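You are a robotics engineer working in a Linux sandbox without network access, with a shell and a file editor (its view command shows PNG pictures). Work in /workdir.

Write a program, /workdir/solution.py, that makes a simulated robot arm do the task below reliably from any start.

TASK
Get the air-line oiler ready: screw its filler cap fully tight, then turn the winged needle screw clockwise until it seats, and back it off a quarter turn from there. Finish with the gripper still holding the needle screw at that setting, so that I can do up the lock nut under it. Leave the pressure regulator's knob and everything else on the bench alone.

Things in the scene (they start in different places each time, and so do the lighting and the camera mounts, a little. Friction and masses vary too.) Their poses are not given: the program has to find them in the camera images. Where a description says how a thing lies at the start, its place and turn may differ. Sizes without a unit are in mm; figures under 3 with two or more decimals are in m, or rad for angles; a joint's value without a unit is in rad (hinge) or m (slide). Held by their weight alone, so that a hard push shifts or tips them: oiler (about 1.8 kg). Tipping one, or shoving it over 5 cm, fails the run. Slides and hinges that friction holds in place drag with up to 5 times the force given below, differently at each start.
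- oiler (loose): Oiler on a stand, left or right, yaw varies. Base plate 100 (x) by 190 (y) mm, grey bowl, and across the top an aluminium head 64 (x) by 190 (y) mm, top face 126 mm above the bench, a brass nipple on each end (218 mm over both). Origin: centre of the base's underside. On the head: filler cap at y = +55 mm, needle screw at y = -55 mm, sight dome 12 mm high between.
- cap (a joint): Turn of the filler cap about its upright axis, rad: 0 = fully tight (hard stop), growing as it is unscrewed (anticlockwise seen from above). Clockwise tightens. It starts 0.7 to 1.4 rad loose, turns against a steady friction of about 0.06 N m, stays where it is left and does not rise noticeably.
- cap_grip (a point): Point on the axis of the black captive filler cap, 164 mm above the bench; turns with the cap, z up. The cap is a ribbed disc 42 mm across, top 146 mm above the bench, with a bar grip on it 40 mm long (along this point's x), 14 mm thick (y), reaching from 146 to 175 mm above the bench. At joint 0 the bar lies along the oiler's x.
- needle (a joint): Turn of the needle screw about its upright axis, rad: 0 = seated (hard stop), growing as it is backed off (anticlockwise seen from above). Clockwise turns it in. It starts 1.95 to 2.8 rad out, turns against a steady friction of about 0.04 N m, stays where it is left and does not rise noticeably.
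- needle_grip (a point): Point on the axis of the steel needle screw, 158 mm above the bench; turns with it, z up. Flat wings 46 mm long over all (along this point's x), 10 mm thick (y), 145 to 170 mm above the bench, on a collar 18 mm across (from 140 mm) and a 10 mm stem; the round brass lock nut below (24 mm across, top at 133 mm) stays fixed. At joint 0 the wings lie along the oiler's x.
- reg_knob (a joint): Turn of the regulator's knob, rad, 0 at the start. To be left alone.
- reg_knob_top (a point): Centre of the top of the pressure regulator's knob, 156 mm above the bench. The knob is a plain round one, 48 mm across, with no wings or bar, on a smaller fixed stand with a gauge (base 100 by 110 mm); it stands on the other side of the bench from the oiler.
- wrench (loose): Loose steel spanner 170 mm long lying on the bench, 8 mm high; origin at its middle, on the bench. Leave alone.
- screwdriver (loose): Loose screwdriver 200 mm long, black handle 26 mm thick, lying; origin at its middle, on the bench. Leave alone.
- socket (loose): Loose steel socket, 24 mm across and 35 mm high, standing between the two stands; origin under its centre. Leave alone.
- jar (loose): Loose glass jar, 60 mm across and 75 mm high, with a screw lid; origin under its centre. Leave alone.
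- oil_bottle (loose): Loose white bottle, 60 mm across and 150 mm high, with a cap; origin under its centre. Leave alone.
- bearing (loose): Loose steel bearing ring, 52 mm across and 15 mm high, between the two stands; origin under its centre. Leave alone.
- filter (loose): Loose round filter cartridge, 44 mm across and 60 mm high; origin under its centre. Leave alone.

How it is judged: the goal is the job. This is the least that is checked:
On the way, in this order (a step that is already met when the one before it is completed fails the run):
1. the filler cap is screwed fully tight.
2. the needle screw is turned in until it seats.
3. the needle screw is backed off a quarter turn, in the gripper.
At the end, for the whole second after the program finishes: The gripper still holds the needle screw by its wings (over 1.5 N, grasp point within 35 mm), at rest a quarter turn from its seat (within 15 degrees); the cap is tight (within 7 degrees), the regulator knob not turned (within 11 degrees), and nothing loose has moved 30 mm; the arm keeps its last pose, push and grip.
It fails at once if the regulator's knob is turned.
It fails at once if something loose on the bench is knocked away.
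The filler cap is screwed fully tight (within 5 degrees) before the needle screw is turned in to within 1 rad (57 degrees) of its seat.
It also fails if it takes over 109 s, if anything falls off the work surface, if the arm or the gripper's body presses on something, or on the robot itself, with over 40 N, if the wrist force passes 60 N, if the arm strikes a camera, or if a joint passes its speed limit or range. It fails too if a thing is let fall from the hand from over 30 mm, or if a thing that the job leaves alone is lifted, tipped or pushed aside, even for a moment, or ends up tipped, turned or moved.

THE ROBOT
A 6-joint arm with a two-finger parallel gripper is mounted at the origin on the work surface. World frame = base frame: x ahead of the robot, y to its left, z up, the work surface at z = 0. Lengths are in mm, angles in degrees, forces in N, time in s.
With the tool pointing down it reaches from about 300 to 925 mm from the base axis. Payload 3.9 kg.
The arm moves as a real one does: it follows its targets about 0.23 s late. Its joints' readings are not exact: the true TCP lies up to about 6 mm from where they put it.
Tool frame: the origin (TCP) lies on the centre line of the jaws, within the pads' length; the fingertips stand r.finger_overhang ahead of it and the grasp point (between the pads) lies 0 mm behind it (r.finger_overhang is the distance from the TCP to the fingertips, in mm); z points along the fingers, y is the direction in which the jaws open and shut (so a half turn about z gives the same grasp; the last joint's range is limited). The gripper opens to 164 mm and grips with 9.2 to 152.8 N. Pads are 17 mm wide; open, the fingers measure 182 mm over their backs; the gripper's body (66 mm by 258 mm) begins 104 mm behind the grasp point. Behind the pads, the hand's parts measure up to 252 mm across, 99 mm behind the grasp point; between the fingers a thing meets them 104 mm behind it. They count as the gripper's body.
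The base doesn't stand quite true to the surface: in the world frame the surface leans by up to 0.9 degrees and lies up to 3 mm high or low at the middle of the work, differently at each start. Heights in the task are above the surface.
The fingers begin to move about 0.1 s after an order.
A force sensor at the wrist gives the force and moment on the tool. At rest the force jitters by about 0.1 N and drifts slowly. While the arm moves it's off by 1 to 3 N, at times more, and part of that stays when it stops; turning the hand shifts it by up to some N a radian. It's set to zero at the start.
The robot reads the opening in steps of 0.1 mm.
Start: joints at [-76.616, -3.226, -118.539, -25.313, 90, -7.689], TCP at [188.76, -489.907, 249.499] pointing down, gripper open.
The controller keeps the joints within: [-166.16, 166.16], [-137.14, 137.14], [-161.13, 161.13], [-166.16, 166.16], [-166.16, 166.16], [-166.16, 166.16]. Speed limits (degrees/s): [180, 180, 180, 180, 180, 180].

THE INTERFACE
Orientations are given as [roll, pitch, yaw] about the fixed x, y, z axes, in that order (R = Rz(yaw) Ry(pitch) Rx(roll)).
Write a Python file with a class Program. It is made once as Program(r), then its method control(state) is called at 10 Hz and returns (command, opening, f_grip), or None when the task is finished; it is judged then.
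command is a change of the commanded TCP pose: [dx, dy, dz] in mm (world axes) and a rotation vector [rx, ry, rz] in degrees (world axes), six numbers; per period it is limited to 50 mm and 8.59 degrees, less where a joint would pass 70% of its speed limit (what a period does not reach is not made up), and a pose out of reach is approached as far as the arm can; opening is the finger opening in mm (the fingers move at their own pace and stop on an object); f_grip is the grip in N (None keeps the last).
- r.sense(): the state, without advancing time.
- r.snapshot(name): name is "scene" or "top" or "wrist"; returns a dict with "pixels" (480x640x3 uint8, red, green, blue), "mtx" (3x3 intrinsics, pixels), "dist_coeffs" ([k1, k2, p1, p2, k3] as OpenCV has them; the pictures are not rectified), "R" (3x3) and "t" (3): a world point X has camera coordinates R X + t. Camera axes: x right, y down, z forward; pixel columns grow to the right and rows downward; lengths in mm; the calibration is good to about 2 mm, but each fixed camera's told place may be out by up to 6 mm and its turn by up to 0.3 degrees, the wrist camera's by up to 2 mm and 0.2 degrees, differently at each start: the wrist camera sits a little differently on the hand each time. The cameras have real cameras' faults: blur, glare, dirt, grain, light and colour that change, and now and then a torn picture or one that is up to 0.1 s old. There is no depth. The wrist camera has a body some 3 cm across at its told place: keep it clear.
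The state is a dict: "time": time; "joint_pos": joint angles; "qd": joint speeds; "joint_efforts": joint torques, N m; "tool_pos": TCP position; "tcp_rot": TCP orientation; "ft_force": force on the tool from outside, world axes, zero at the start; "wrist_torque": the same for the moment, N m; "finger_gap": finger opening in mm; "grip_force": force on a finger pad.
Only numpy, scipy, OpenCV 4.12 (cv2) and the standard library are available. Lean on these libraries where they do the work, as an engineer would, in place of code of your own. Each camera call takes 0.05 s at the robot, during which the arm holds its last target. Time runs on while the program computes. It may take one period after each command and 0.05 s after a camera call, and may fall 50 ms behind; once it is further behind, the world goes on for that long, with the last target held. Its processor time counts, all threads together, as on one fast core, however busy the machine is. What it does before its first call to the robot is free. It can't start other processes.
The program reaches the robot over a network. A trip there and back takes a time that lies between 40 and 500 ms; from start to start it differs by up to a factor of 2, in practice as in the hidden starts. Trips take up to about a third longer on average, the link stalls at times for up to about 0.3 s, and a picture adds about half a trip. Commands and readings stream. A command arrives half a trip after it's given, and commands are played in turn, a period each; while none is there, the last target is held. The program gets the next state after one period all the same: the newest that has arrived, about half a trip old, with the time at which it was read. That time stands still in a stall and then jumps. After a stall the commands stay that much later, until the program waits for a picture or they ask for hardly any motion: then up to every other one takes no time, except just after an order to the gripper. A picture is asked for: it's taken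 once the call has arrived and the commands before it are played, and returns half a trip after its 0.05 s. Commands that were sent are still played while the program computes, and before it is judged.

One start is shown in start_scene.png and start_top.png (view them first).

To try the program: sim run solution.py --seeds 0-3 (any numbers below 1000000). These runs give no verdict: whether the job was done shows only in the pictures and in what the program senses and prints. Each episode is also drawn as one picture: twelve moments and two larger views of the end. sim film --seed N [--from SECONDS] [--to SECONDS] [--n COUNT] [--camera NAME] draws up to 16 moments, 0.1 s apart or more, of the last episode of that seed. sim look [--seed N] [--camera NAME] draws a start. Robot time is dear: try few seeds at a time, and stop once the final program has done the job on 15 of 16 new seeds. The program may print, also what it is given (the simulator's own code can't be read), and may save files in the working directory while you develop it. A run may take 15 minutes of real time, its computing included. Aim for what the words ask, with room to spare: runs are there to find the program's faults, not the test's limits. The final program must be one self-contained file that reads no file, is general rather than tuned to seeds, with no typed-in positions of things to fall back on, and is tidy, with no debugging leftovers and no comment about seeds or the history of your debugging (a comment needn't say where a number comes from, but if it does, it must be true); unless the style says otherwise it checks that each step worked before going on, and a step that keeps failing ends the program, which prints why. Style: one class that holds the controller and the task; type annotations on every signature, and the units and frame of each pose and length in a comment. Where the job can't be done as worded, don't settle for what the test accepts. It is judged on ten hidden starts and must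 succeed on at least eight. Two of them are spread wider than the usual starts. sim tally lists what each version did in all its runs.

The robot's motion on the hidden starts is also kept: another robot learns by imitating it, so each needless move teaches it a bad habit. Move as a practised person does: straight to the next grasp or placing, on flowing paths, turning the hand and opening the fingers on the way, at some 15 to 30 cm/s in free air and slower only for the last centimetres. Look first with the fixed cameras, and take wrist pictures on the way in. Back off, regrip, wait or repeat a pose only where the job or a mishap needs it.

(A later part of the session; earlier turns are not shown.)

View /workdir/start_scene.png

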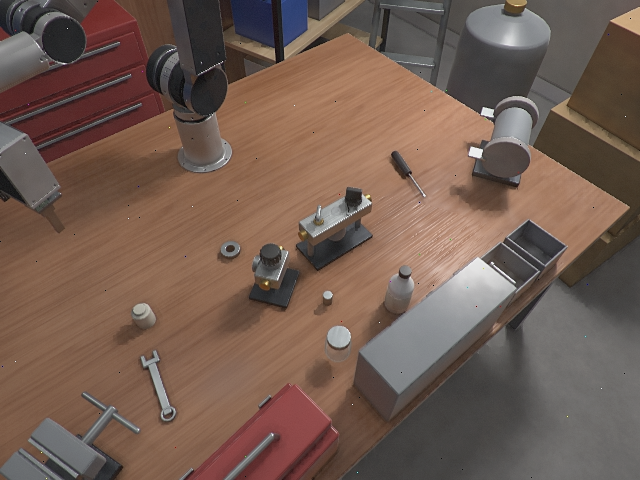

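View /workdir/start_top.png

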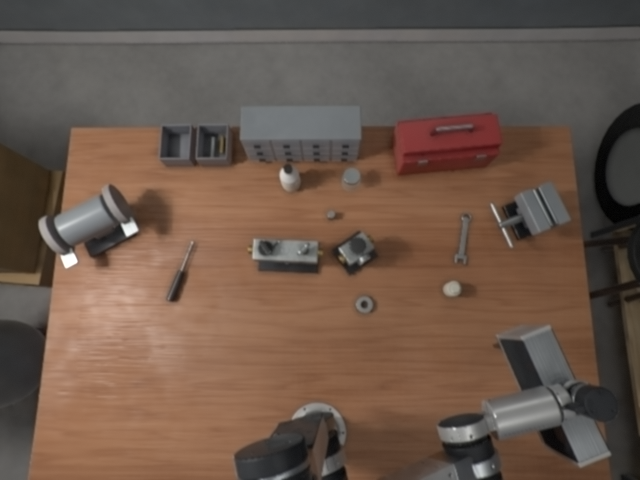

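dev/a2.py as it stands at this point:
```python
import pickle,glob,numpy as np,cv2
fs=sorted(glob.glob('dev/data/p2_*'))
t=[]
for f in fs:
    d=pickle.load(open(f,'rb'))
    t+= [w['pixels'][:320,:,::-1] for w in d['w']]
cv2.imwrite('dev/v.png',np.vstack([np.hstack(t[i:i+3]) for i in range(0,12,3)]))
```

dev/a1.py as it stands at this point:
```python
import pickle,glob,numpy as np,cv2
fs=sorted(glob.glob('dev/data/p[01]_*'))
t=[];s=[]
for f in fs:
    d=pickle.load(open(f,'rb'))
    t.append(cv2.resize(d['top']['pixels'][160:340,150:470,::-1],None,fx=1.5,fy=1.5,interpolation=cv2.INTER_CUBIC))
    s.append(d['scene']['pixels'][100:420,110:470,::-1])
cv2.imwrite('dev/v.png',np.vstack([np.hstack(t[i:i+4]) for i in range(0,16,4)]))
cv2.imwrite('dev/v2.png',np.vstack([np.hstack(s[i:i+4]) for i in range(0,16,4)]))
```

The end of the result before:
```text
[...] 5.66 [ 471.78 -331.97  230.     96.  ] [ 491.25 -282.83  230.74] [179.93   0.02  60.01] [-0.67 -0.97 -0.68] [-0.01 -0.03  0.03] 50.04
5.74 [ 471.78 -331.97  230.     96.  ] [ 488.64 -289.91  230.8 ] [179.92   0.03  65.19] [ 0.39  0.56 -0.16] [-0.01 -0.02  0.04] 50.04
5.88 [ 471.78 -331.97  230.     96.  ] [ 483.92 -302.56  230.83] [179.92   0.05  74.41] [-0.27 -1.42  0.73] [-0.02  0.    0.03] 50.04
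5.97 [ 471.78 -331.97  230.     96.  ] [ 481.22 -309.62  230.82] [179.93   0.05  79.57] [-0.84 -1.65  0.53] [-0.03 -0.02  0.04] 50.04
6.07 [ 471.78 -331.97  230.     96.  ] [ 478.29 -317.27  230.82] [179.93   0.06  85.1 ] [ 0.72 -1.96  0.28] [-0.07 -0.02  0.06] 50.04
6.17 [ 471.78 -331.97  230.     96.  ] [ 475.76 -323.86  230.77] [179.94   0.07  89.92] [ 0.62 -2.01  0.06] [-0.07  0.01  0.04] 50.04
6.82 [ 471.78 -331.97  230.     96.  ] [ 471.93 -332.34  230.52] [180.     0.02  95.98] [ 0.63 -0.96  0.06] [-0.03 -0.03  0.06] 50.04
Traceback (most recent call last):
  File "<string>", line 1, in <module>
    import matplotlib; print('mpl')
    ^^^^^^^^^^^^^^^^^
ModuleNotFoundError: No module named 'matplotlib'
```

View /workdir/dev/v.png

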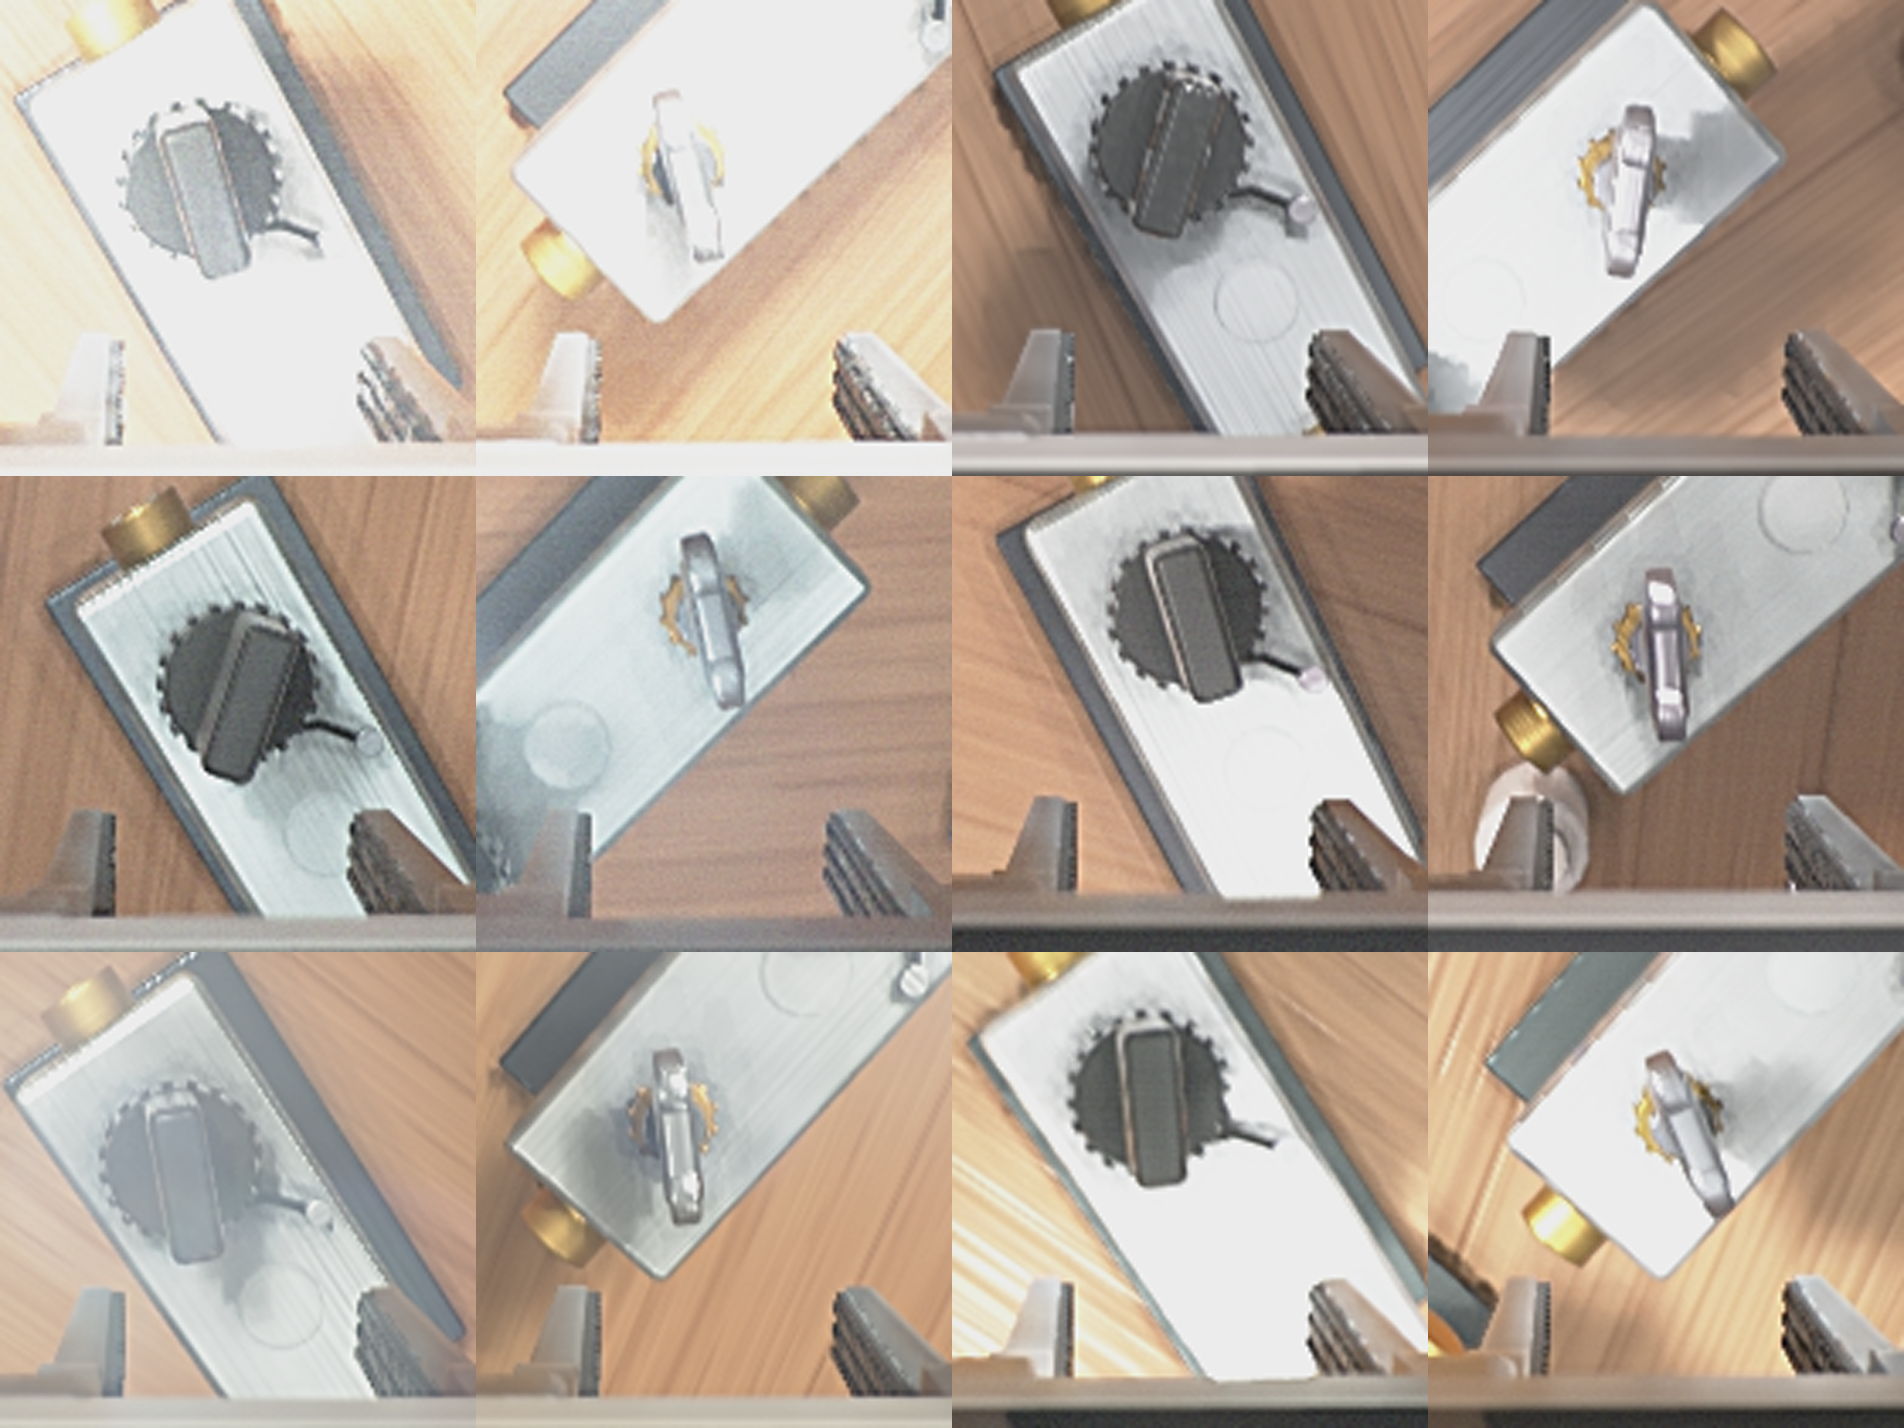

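```bash
cd /workdir; cat > dev/a4.py <<'E'
import pickle,glob,numpy as np,cv2
fs=sorted(glob.glob('dev/data/p2_*'))
W=[w for f in fs for w in pickle.load(open(f,'rb'))['w']]
S=10
t=[]
for i in (3,5,7,9):
    im=cv2.resize(W[i]['pixels'][250:305,280:440,::-1],None,fx=S,fy=S,interpolation=cv2.INTER_CUBIC)
    im=np.clip(im*(200/np.percentile(im,97)),0,255).astype(np.uint8)
    for u in range(280,440,10): cv2.putText(im,str(u),((u-280)*S+5,12),0,.4,(0,255,0)); cv2.line(im,((u-280)*S+5,0),((u-280)*S+5,30),(0,255,0))
    for v in range(250,305,10): cv2.putText(im,str(v),(0,(v-250)*S+5),0,.4,(0,255,0)); cv2.line(im,(0,(v-250)*S+5),(50,(v-250)*S+5),(0,255,0))
    t.append(im)
cv2.imwrite('dev/v.png',np.vstack(t[:3]))
t=[]
for i in (3,4,5,7):
    t.append(cv2.resize(W[i]['pixels'][130:290,250:410,::-1],None,fx=5,fy=5,interpolation=cv2.INTER_CUBIC))
cv2.imwrite('dev/v2.png',np.vstack([np.hstack(t[:2]),np.hstack(t[2:])]))
t=[]
for f in sorted(glob.glob('dev/data/p1_*'))[2:3]+sorted(glob.glob('dev/data/p1_*'))[7:8]:
    im=pickle.load(open(f,'rb'))['scene']['pixels'][...,::-1]
    t.append(cv2.resize(im[190:340,220:380],None,fx=5,fy=5,interpolation=cv2.INTER_CUBIC))
cv2.imwrite('dev/v3.png',np.hstack(t))
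E
python3 dev/a4.py
```

View /workdir/dev/v.png

View /workdir/dev/v3.png

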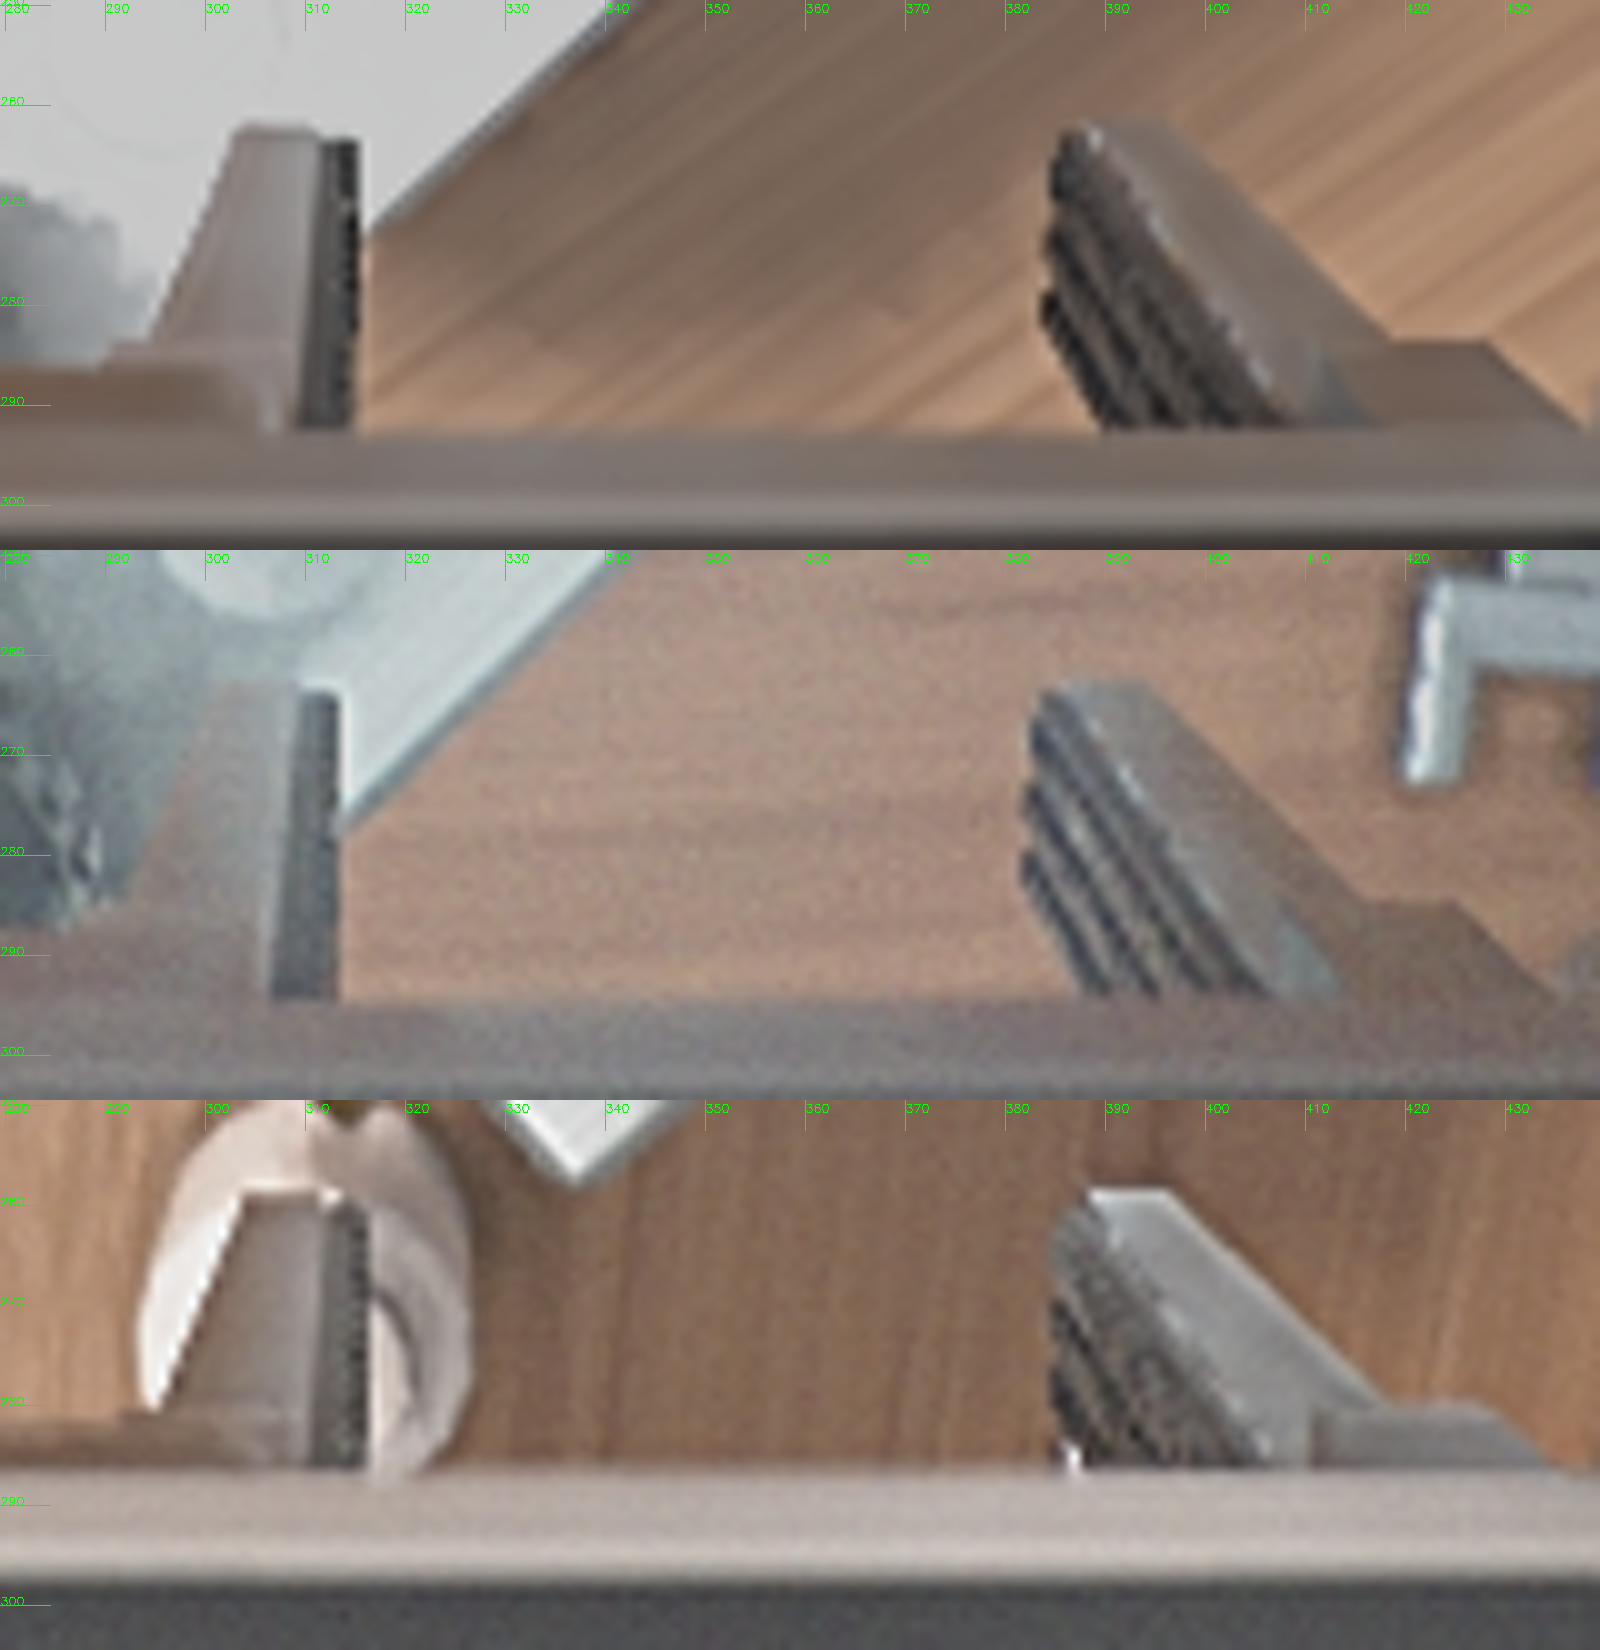

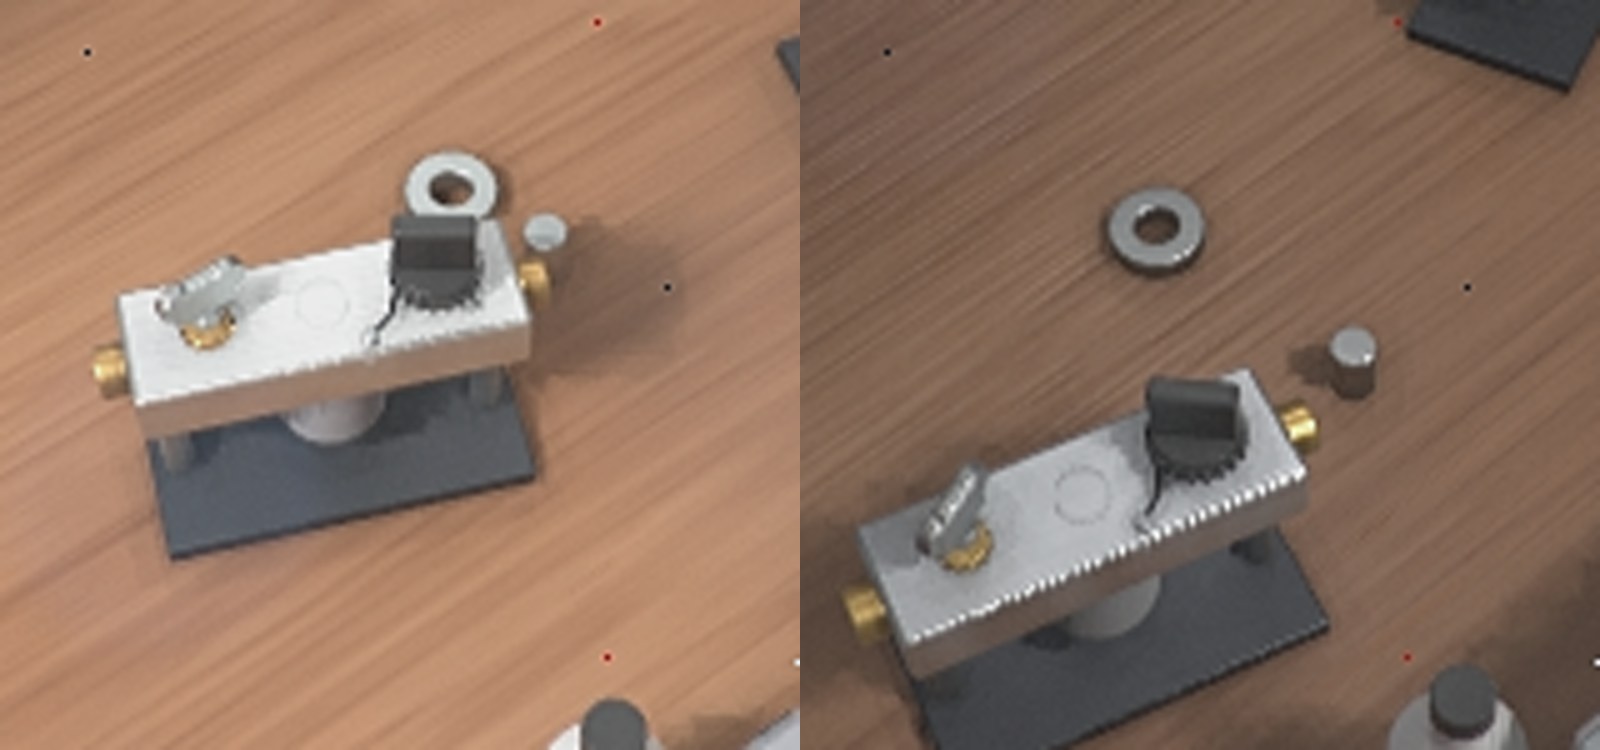

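```bash
cd /workdir; cat > dev/fine.py <<'E'
import numpy as np, cv2, pickle, glob, time
from scipy.spatial.transform import Rotation as Ro
from scipy.optimize import least_squares
from scipy.ndimage import map_coordinates
np.set_printoptions(precision=2,suppress=True,linewidth=200)
def project(shot,P):
    return cv2.projectPoints(P.reshape(-1,3).astype(float),cv2.Rodrigues(shot['R'])[0],shot['t'],shot['mtx'],shot['dist_coeffs'])[0].reshape(*P.shape[:-1],2)
def line(a,b,step=2.):
    a,b=np.array(a,float),np.array(b,float); n=max(2,int(np.linalg.norm(b-a)/step))
    p=np.linspace(a,b,n); return np.stack([p,p+(b-a)/np.linalg.norm(b-a)],1)
def rect(hx,hy,z,gap,step):
    return np.concatenate([line((hx,gap-hy,z),(hx,hy-gap,z),step),line((hx-gap,hy,z),(gap-hx,hy,z),step/2),line((-hx,hy-gap,z),(-hx,gap-hy,z),step),line((gap-hx,-hy,z),(hx-gap,-hy,z),step/2)])
def ring(r,z,y,n=60):
    a=np.linspace(0,2*np.pi,n,endpoint=False)[:,None]+[0,.02]
    return np.stack([r*np.cos(a),y+r*np.sin(a),z+0*a],-1)
def place(pose,P):
    # pose x y z yaw tiltx tilty ; about head top centre
    R=Ro.from_rotvec([pose[4],pose[5],0],degrees=True)*Ro.from_euler('z',pose[3],degrees=True)
    return (P-[0,0,126])@R.as_matrix().T+pose[:3]
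def img_edges(shot,E):
    uv=project(shot,E); t=uv[:,1]-uv[:,0]; t/=np.linalg.norm(t,axis=1,keepdims=True)
    return uv[:,0],np.c_[t[:,1],-t[:,0]]
def grads(shot):
    im=cv2.GaussianBlur(shot['pixels'].astype(np.float32),(0,0),.7)
    return np.dstack([cv2.Sobel(im,-1,1,0)/8,cv2.Sobel(im,-1,0,1)/8])
def across(G,uv,n):
    m=uv.reshape(len(uv),-1,2).astype(np.float32)
    g=[cv2.remap(np.ascontiguousarray(G[...,k:k+3]),m,None,cv2.INTER_LINEAR) for k in (0,3)]
    return g[0]*n[:,0,None,None]+g[1]*n[:,1,None,None]
if __name__=='__main__':
  out=[]
  for f in sorted(glob.glob('dev/data/p2_*')):
    d=pickle.load(open(f,'rb'))
    for w in d['w']:
        G=grads(w); x,y,phi=d['coarse']; pose=np.array([x,y,126,phi,0,0.])
        H=rect(31,94,126,4,3)
        sh=np.stack(np.meshgrid(np.arange(-24,25,1.5),np.arange(-24,25,1.5)),-1).reshape(-1,2)
        best=(-1,)
        for dy in np.arange(-7,7.1,1):
            uv,n=img_edges(w,place(pose+[0,0,0,dy,0,0],H)); k=uv[:,1]<255
            g=across(G,uv[k,None]+sh,n[k])[...,2]
            s=np.tanh(g/8).mean(0); 
            if s.max()>best[0]: best=(s.max(),dy,uv+sh[s.argmax()],k)
        pose[3]+=best[1]
        r=least_squares(lambda q:(project(w,place(pose+np.r_[q,0,0,0,0],H[:,0]))-best[2]).ravel(),[0,0]); pose[:2]+=r.x
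        for reach in (4,2.5,2):
            uv,n=img_edges(w,place(pose,H)); k=uv[:,1]<255
            off=np.arange(-reach,reach+.01,.25); g=across(G,uv[:,None]+off[:,None]*n[:,None],n)[...,2]
            tg=uv+off[g.argmax(1)][:,None]*n; wt=np.clip(g.max(1)/8,0,1)*k
            r=least_squares(lambda q:np.r_[wt*((project(w,place(np.r_[q,0,0],H[:,0]))-tg)*n).sum(1),(q[2]-126)/10],pose[:4],loss='soft_l1',f_scale=.5); pose[:4]=r.x
        print(f[-10:],best[0],pose,pose[:4]-[x,y,126,phi])
        S=5; c=project(w,place(pose,np.array([[0,0,126.]])))[0]; u0,v0=int(c[0]*.5+170-95),int(c[1]*.5+100-95)
        im=cv2.resize(w['pixels'][v0:v0+190,u0:u0+190,::-1],None,fx=S,fy=S,interpolation=cv2.INTER_CUBIC)
        for E,col in((H,(0,0,255)),(rect(50,95,8,4,4),(0,255,0)),(ring(21,146,55),(0,255,255)),(ring(12,133,-55,30),(255,0,0))):
            for p in project(w,place(pose,E[:,0])): cv2.circle(im,tuple(((p-[u0,v0]+.5)*S).astype(int)),1,col,-1)
        out.append(im)
  cv2.imwrite('dev/v.png',np.vstack([np.hstack(out[4:6]),np.hstack(out[6:8])]))
E
python3 dev/fine.py
```

View /workdir/dev/v.png

```text
189646.pkl 0.7360251386613758 [462.35 256.88 146.01  -8.1    0.     0.  ] [-5.65  4.88 20.01 -0.1 ]
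189646.pkl 0.5226305926663765 [463.1  252.61 135.36  -7.97   0.     0.  ] [-4.9   0.61  9.36  0.03]
190065.pkl 0.9781049671631977 [ 504.17 -278.77  116.13    6.85    0.      0.  ] [ 0.17  5.23 -9.87 -1.15]
190065.pkl 0.9836171105062832 [ 506.92 -275.6   115.75    6.49    0.      0.  ] [  2.92   8.4  -10.25  -1.51]
191486.pkl 0.9317090362394477 [ 603.71 -269.32  107.4    41.51    0.      0.  ] [  7.71  -9.32 -18.6    1.51]
191486.pkl 0.9683775637214636 [ 602.17 -265.07  112.68   41.53    0.      0.  ] [  6.17  -5.07 -13.32   1.53]
191634.pkl 0.9805664234258558 [ 510.59 -260.83  109.82  -42.11    0.      0.  ] [  6.59  -0.83 -16.18  -2.11]
191634.pkl 0.8253182900191769 [ 510.85 -260.58  119.22  -42.21    0.      0.  ] [ 6.85 -0.58 -6.78 -2.21]
193449.pkl 0.852577962757419 [412.27 225.25 112.39 -19.69   0.     0.  ] [-11.73   1.25 -13.61   4.31]
193449.pkl 0.938796559286581 [417.01 223.84 126.5  -19.51   0.     0.  ] [-6.99 -0.16  0.5   4.49]
196365.pkl 0.965533755082368 [653.6   87.7  137.19 -20.37   0.     0.  ] [ 5.6   7.7  11.19  3.63]
196365.pkl 0.8999572143565545 [653.53  85.24 127.47 -20.64   0.     0.  ] [5.53 5.24 1.47 3.36]
```

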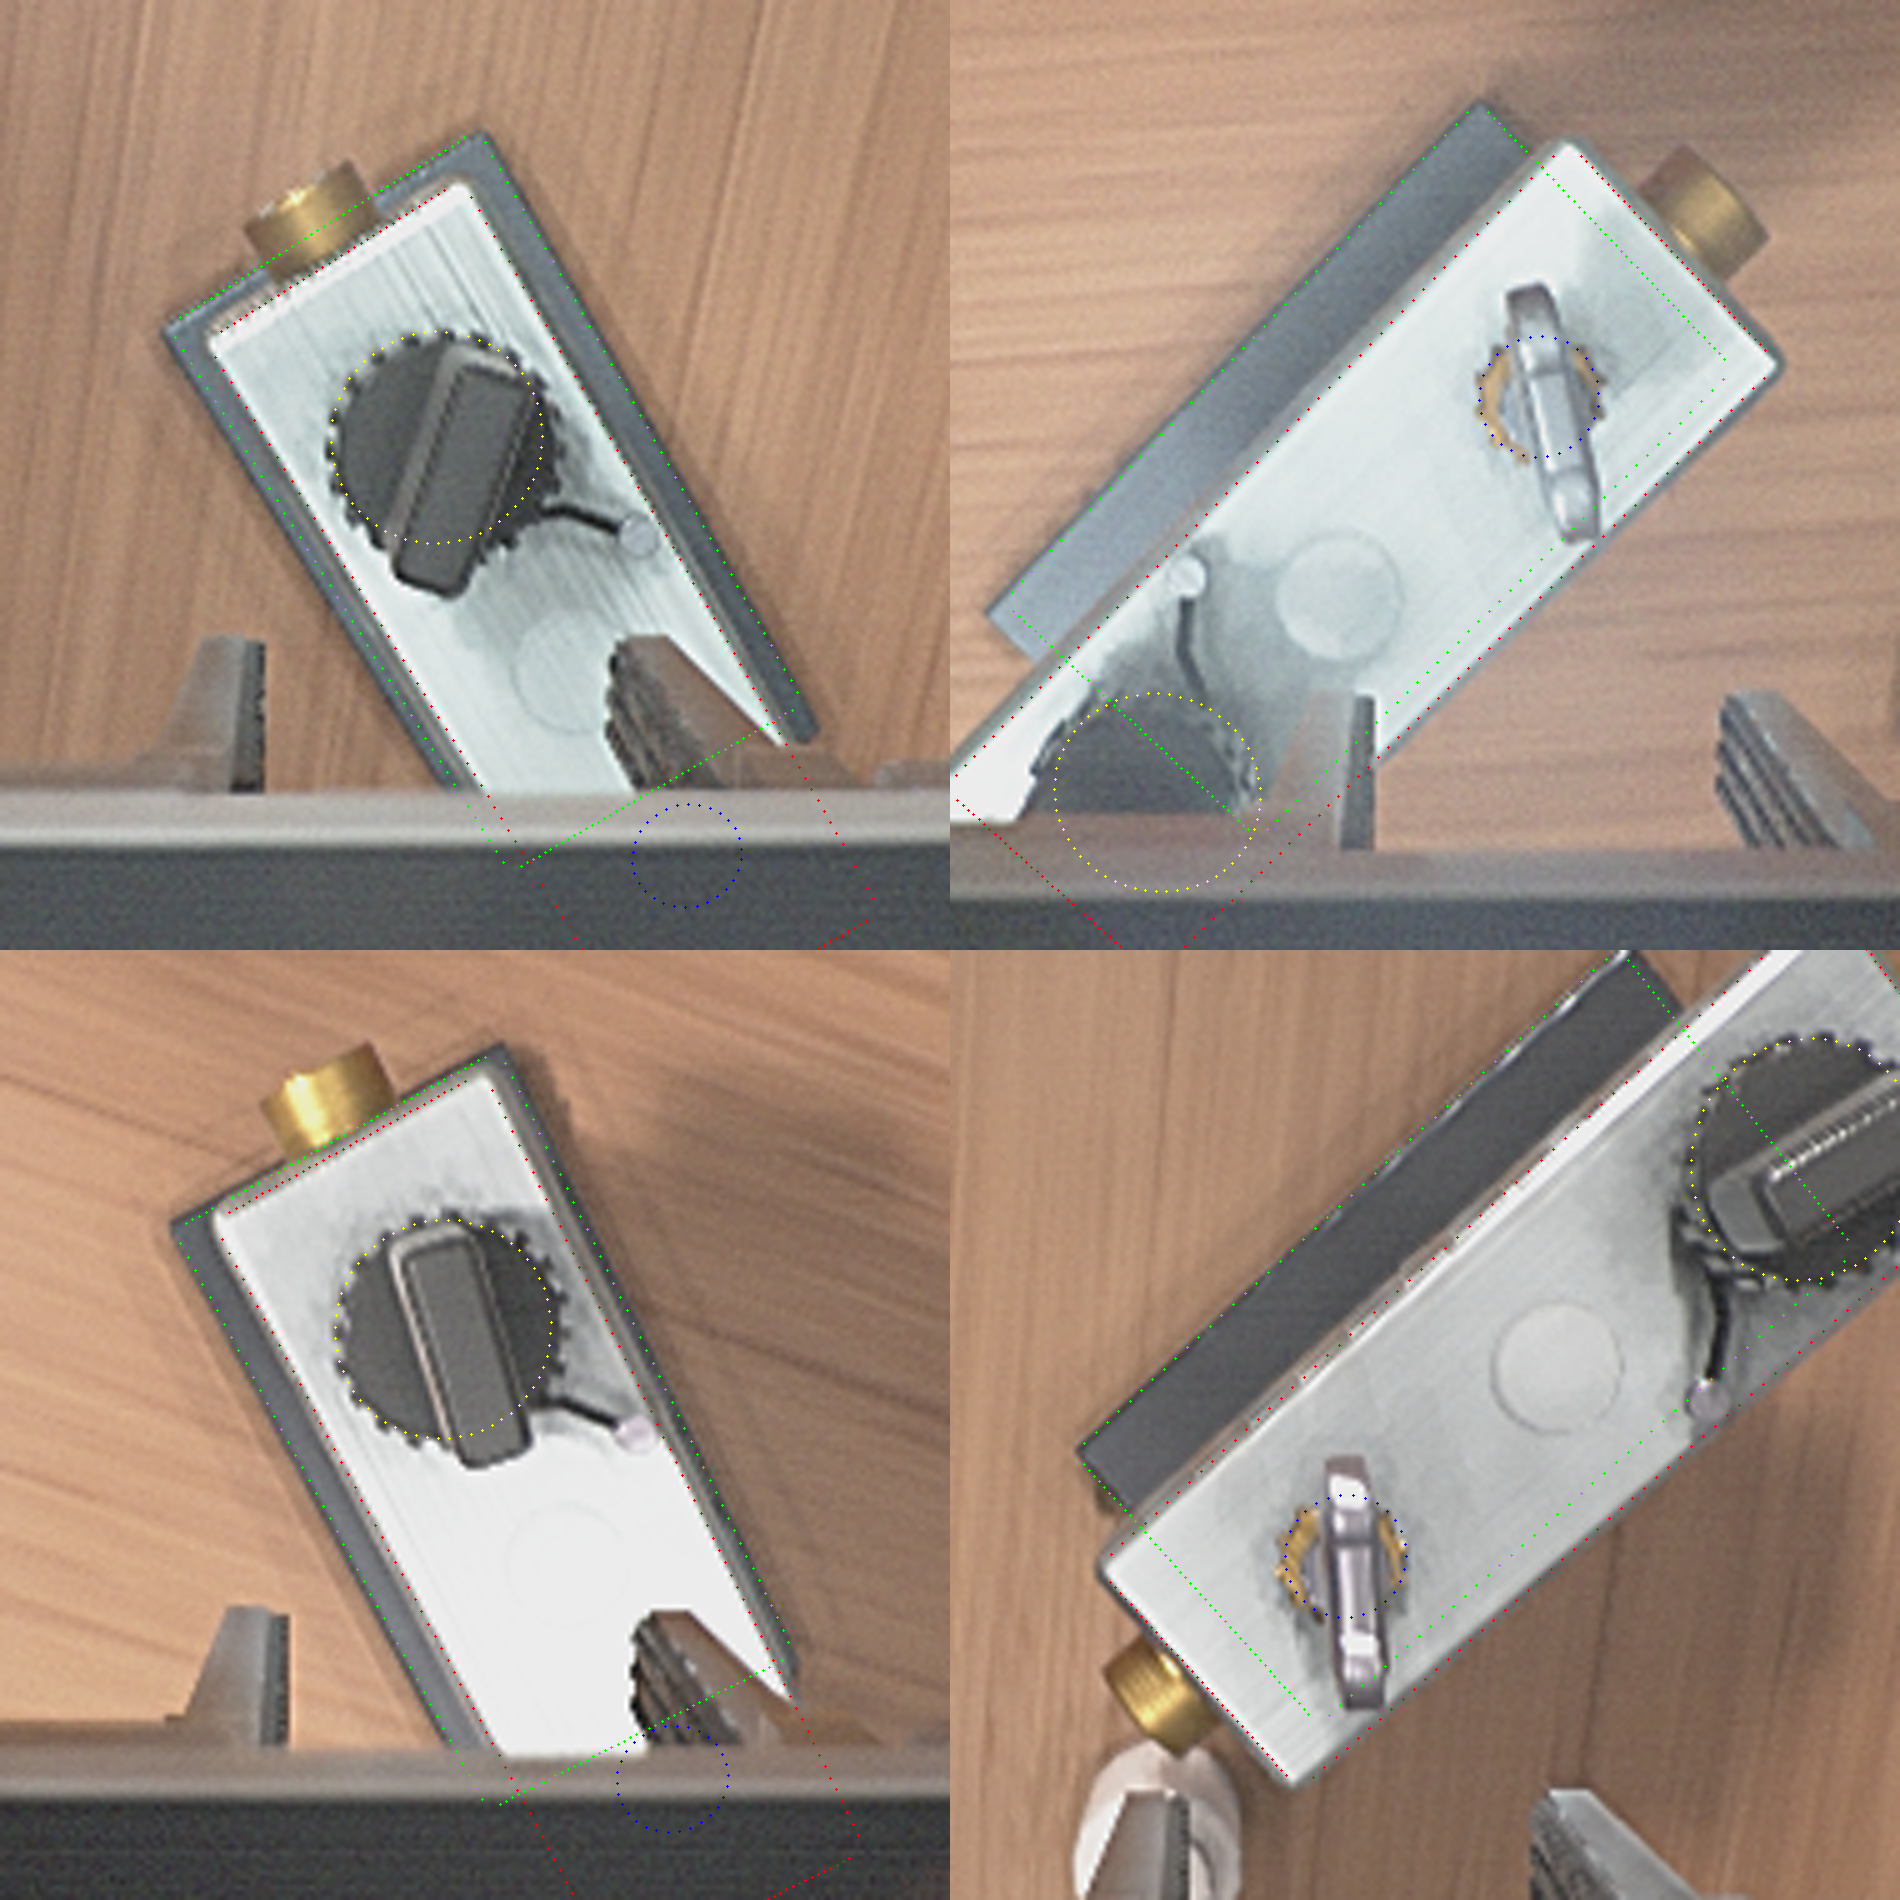

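```bash
cd /workdir; cat > dev/a5.py <<'E'
import sys; sys.path.insert(0,'dev')
from fine import *
W=[w for f in sorted(glob.glob('dev/data/p2_*')) for w in pickle.load(open(f,'rb'))['w']]
def toolshot(w):
    s=w['state']; Rt=Ro.from_euler('xyz',s['tcp_rot'],degrees=True).as_matrix()
    return dict(w,R=w['R']@Rt,t=w['R']@s['tool_pos']+w['t'])
for w in W: 
    ts=toolshot(w); print(-ts['R'].T@ts['t'],w['state']['finger_gap'],abs(w['state']['qd']).max())
ts=toolshot(W[3]); C=-ts['R'].T@ts['t']
L=[((315.3,265),(314.9,285)),((311.3,265),(309.6,285)),((304,262),(310.5,262)),((311.8,263.5),(314.8,263.5)),((302.8,263),(295,281)),((388,262),(395.5,262)),((397.5,263.3),(416,281.3)),((384.5,266),(383.6,279))]
E=[]
for a,b in L: E.append(line(a+(0,),b+(0,),1.)[...,:2])
idx=np.concatenate([[i]*len(e) for i,e in enumerate(E)]); E=np.concatenate(E); uv=E[:,0]; t=E[:,1]-E[:,0]; n=np.c_[t[:,1],-t[:,0]]
sh=np.stack(np.meshgrid(np.arange(-6,6.1,.25),np.arange(-6,6.1,.25)),-1).reshape(-1,2)
S=[]
for w in W:
    g=np.linalg.norm(across(grads(w),uv[:,None]+sh,n),axis=2); s=np.sqrt(g).mean(0); S.append(sh[s.argmax()]); 
    off=np.arange(-1.5,1.6,.1); g=np.linalg.norm(across(grads(w),uv[:,None]+S[-1]+off[:,None]*n[:,None],n),axis=2)
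    print(S[-1],s.max()/np.median(s),np.array([off[g[idx==i].mean(0).argmax()] for i in range(len(L))]))
m=np.mean(S,0); print(m)
for a,b in L:
    for x0 in (7.5,):
        o=[]
        for p in (a,b):
            d=ts['R'].T@np.r_[cv2.undistortPoints(np.array([[p+m]],float),ts['mtx'],ts['dist_coeffs']).ravel(),1]; o.append(C+d*(x0-C[0])/d[0])
        print(x0,*o)
E
python3 dev/a5.py
```

```text
[  75.39  -22.92 -223.7 ] 50.04 0.18244276958569966
[  75.95  -22.63 -223.79] 50.04 0.8271704290438114
[  75.26  -23.2  -223.69] 50.04 0.34374887134928916
[  75.45  -23.9  -223.8 ] 50.04 0.4875773947860139
[  75.68  -23.19 -223.74] 50.04 0.19185249500807358
[  75.64  -23.6  -223.69] 50.04 0.3936501159274084
[  74.22  -22.24 -223.76] 50.04 0.15467606203508052
[  76.01  -22.69 -223.74] 50.04 0.7566781492959517
[  75.5   -22.89 -223.72] 50.04 0.10031737099331803
[  76.01  -22.67 -223.84] 50.04 0.36005011806181614
[  75.08  -22.76 -223.68] 50.04 0.36095517454462245
[  76.05  -22.56 -223.67] 50.04 0.5852174251843628
[0.75 1.  ] 1.8366987963918127 [ 0.1  0.   1.  -0.5 -0.3 -1.   0.7  0.3]
[0.75 0.25] 1.9483486373683327 [-0.9  0.4  0.2 -0.2 -0.1  0.2 -0.3  0.2]
[0. 0.] 2.062224495511113 [ 0.9  0.   1.   1.5 -0.4  0.  -0.2  0.3]
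[0.25 0.  ] 2.2528966198608726 [-0.2 -0.1  0.   0.5  0.   0.   0.   0.1]
[-2.  1.] 2.0371794383803543 [ 0.7 -0.1  0.   0.5  0.1  0.   0.   0.2]
[-2.  1.] 1.9248792087153788 [ 0.  -0.1  0.   0.5 -0.4  0.   0.   0.2]
[ 1. -2.] 2.263510823384337 [ 0.   0.   1.   1.5 -0.4  0.  -0.3  0.1]
[ 1. -3.] 2.0465736879184813 [ 0.1 -0.1  0.   0.5  0.   1.   0.   0. ]
[0.75 1.5 ] 2.1219222541122207 [ 0.3 -0.2 -0.5  1.   0.1  0.5 -0.2 -0.2]
[0.75 1.  ] 1.9626456646277943 [ 0.3  0.   1.  -0.5  0.1  0.  -1.5 -0.2]
[ 0.   -0.75] 2.067689160143644 [ 0.   0.2  0.2  0.8  0.1  0.2 -0.3  0.5]
[ 0. -2.] 1.7945517270425124 [ 0.8  0.3  0.  -0.5  0.   1.  -0.2 -0.1]
[ 0.1  -0.17]
7.5 [  7.5  -26.48   1.34] [  7.5  -26.23 -38.6 ]
7.5 [  7.5  -29.29   1.29] [  7.5  -29.34 -38.64]
7.5 [  7.5  -34.75   8.6 ] [  7.5  -30.04   8.68]
7.5 [  7.5  -29.02   4.94] [  7.5  -26.88   4.97]
7.5 [  7.5  -35.5    6.07] [  7.5  -38.38 -31.88]
7.5 [ 7.5  26.35  9.47] [ 7.5  31.85  9.54]
7.5 [ 7.5  32.57  6.26] [  7.5   35.22 -31.7 ]
7.5 [ 7.5  21.91 -0.4 ] [  7.5   16.17 -27.63]
```

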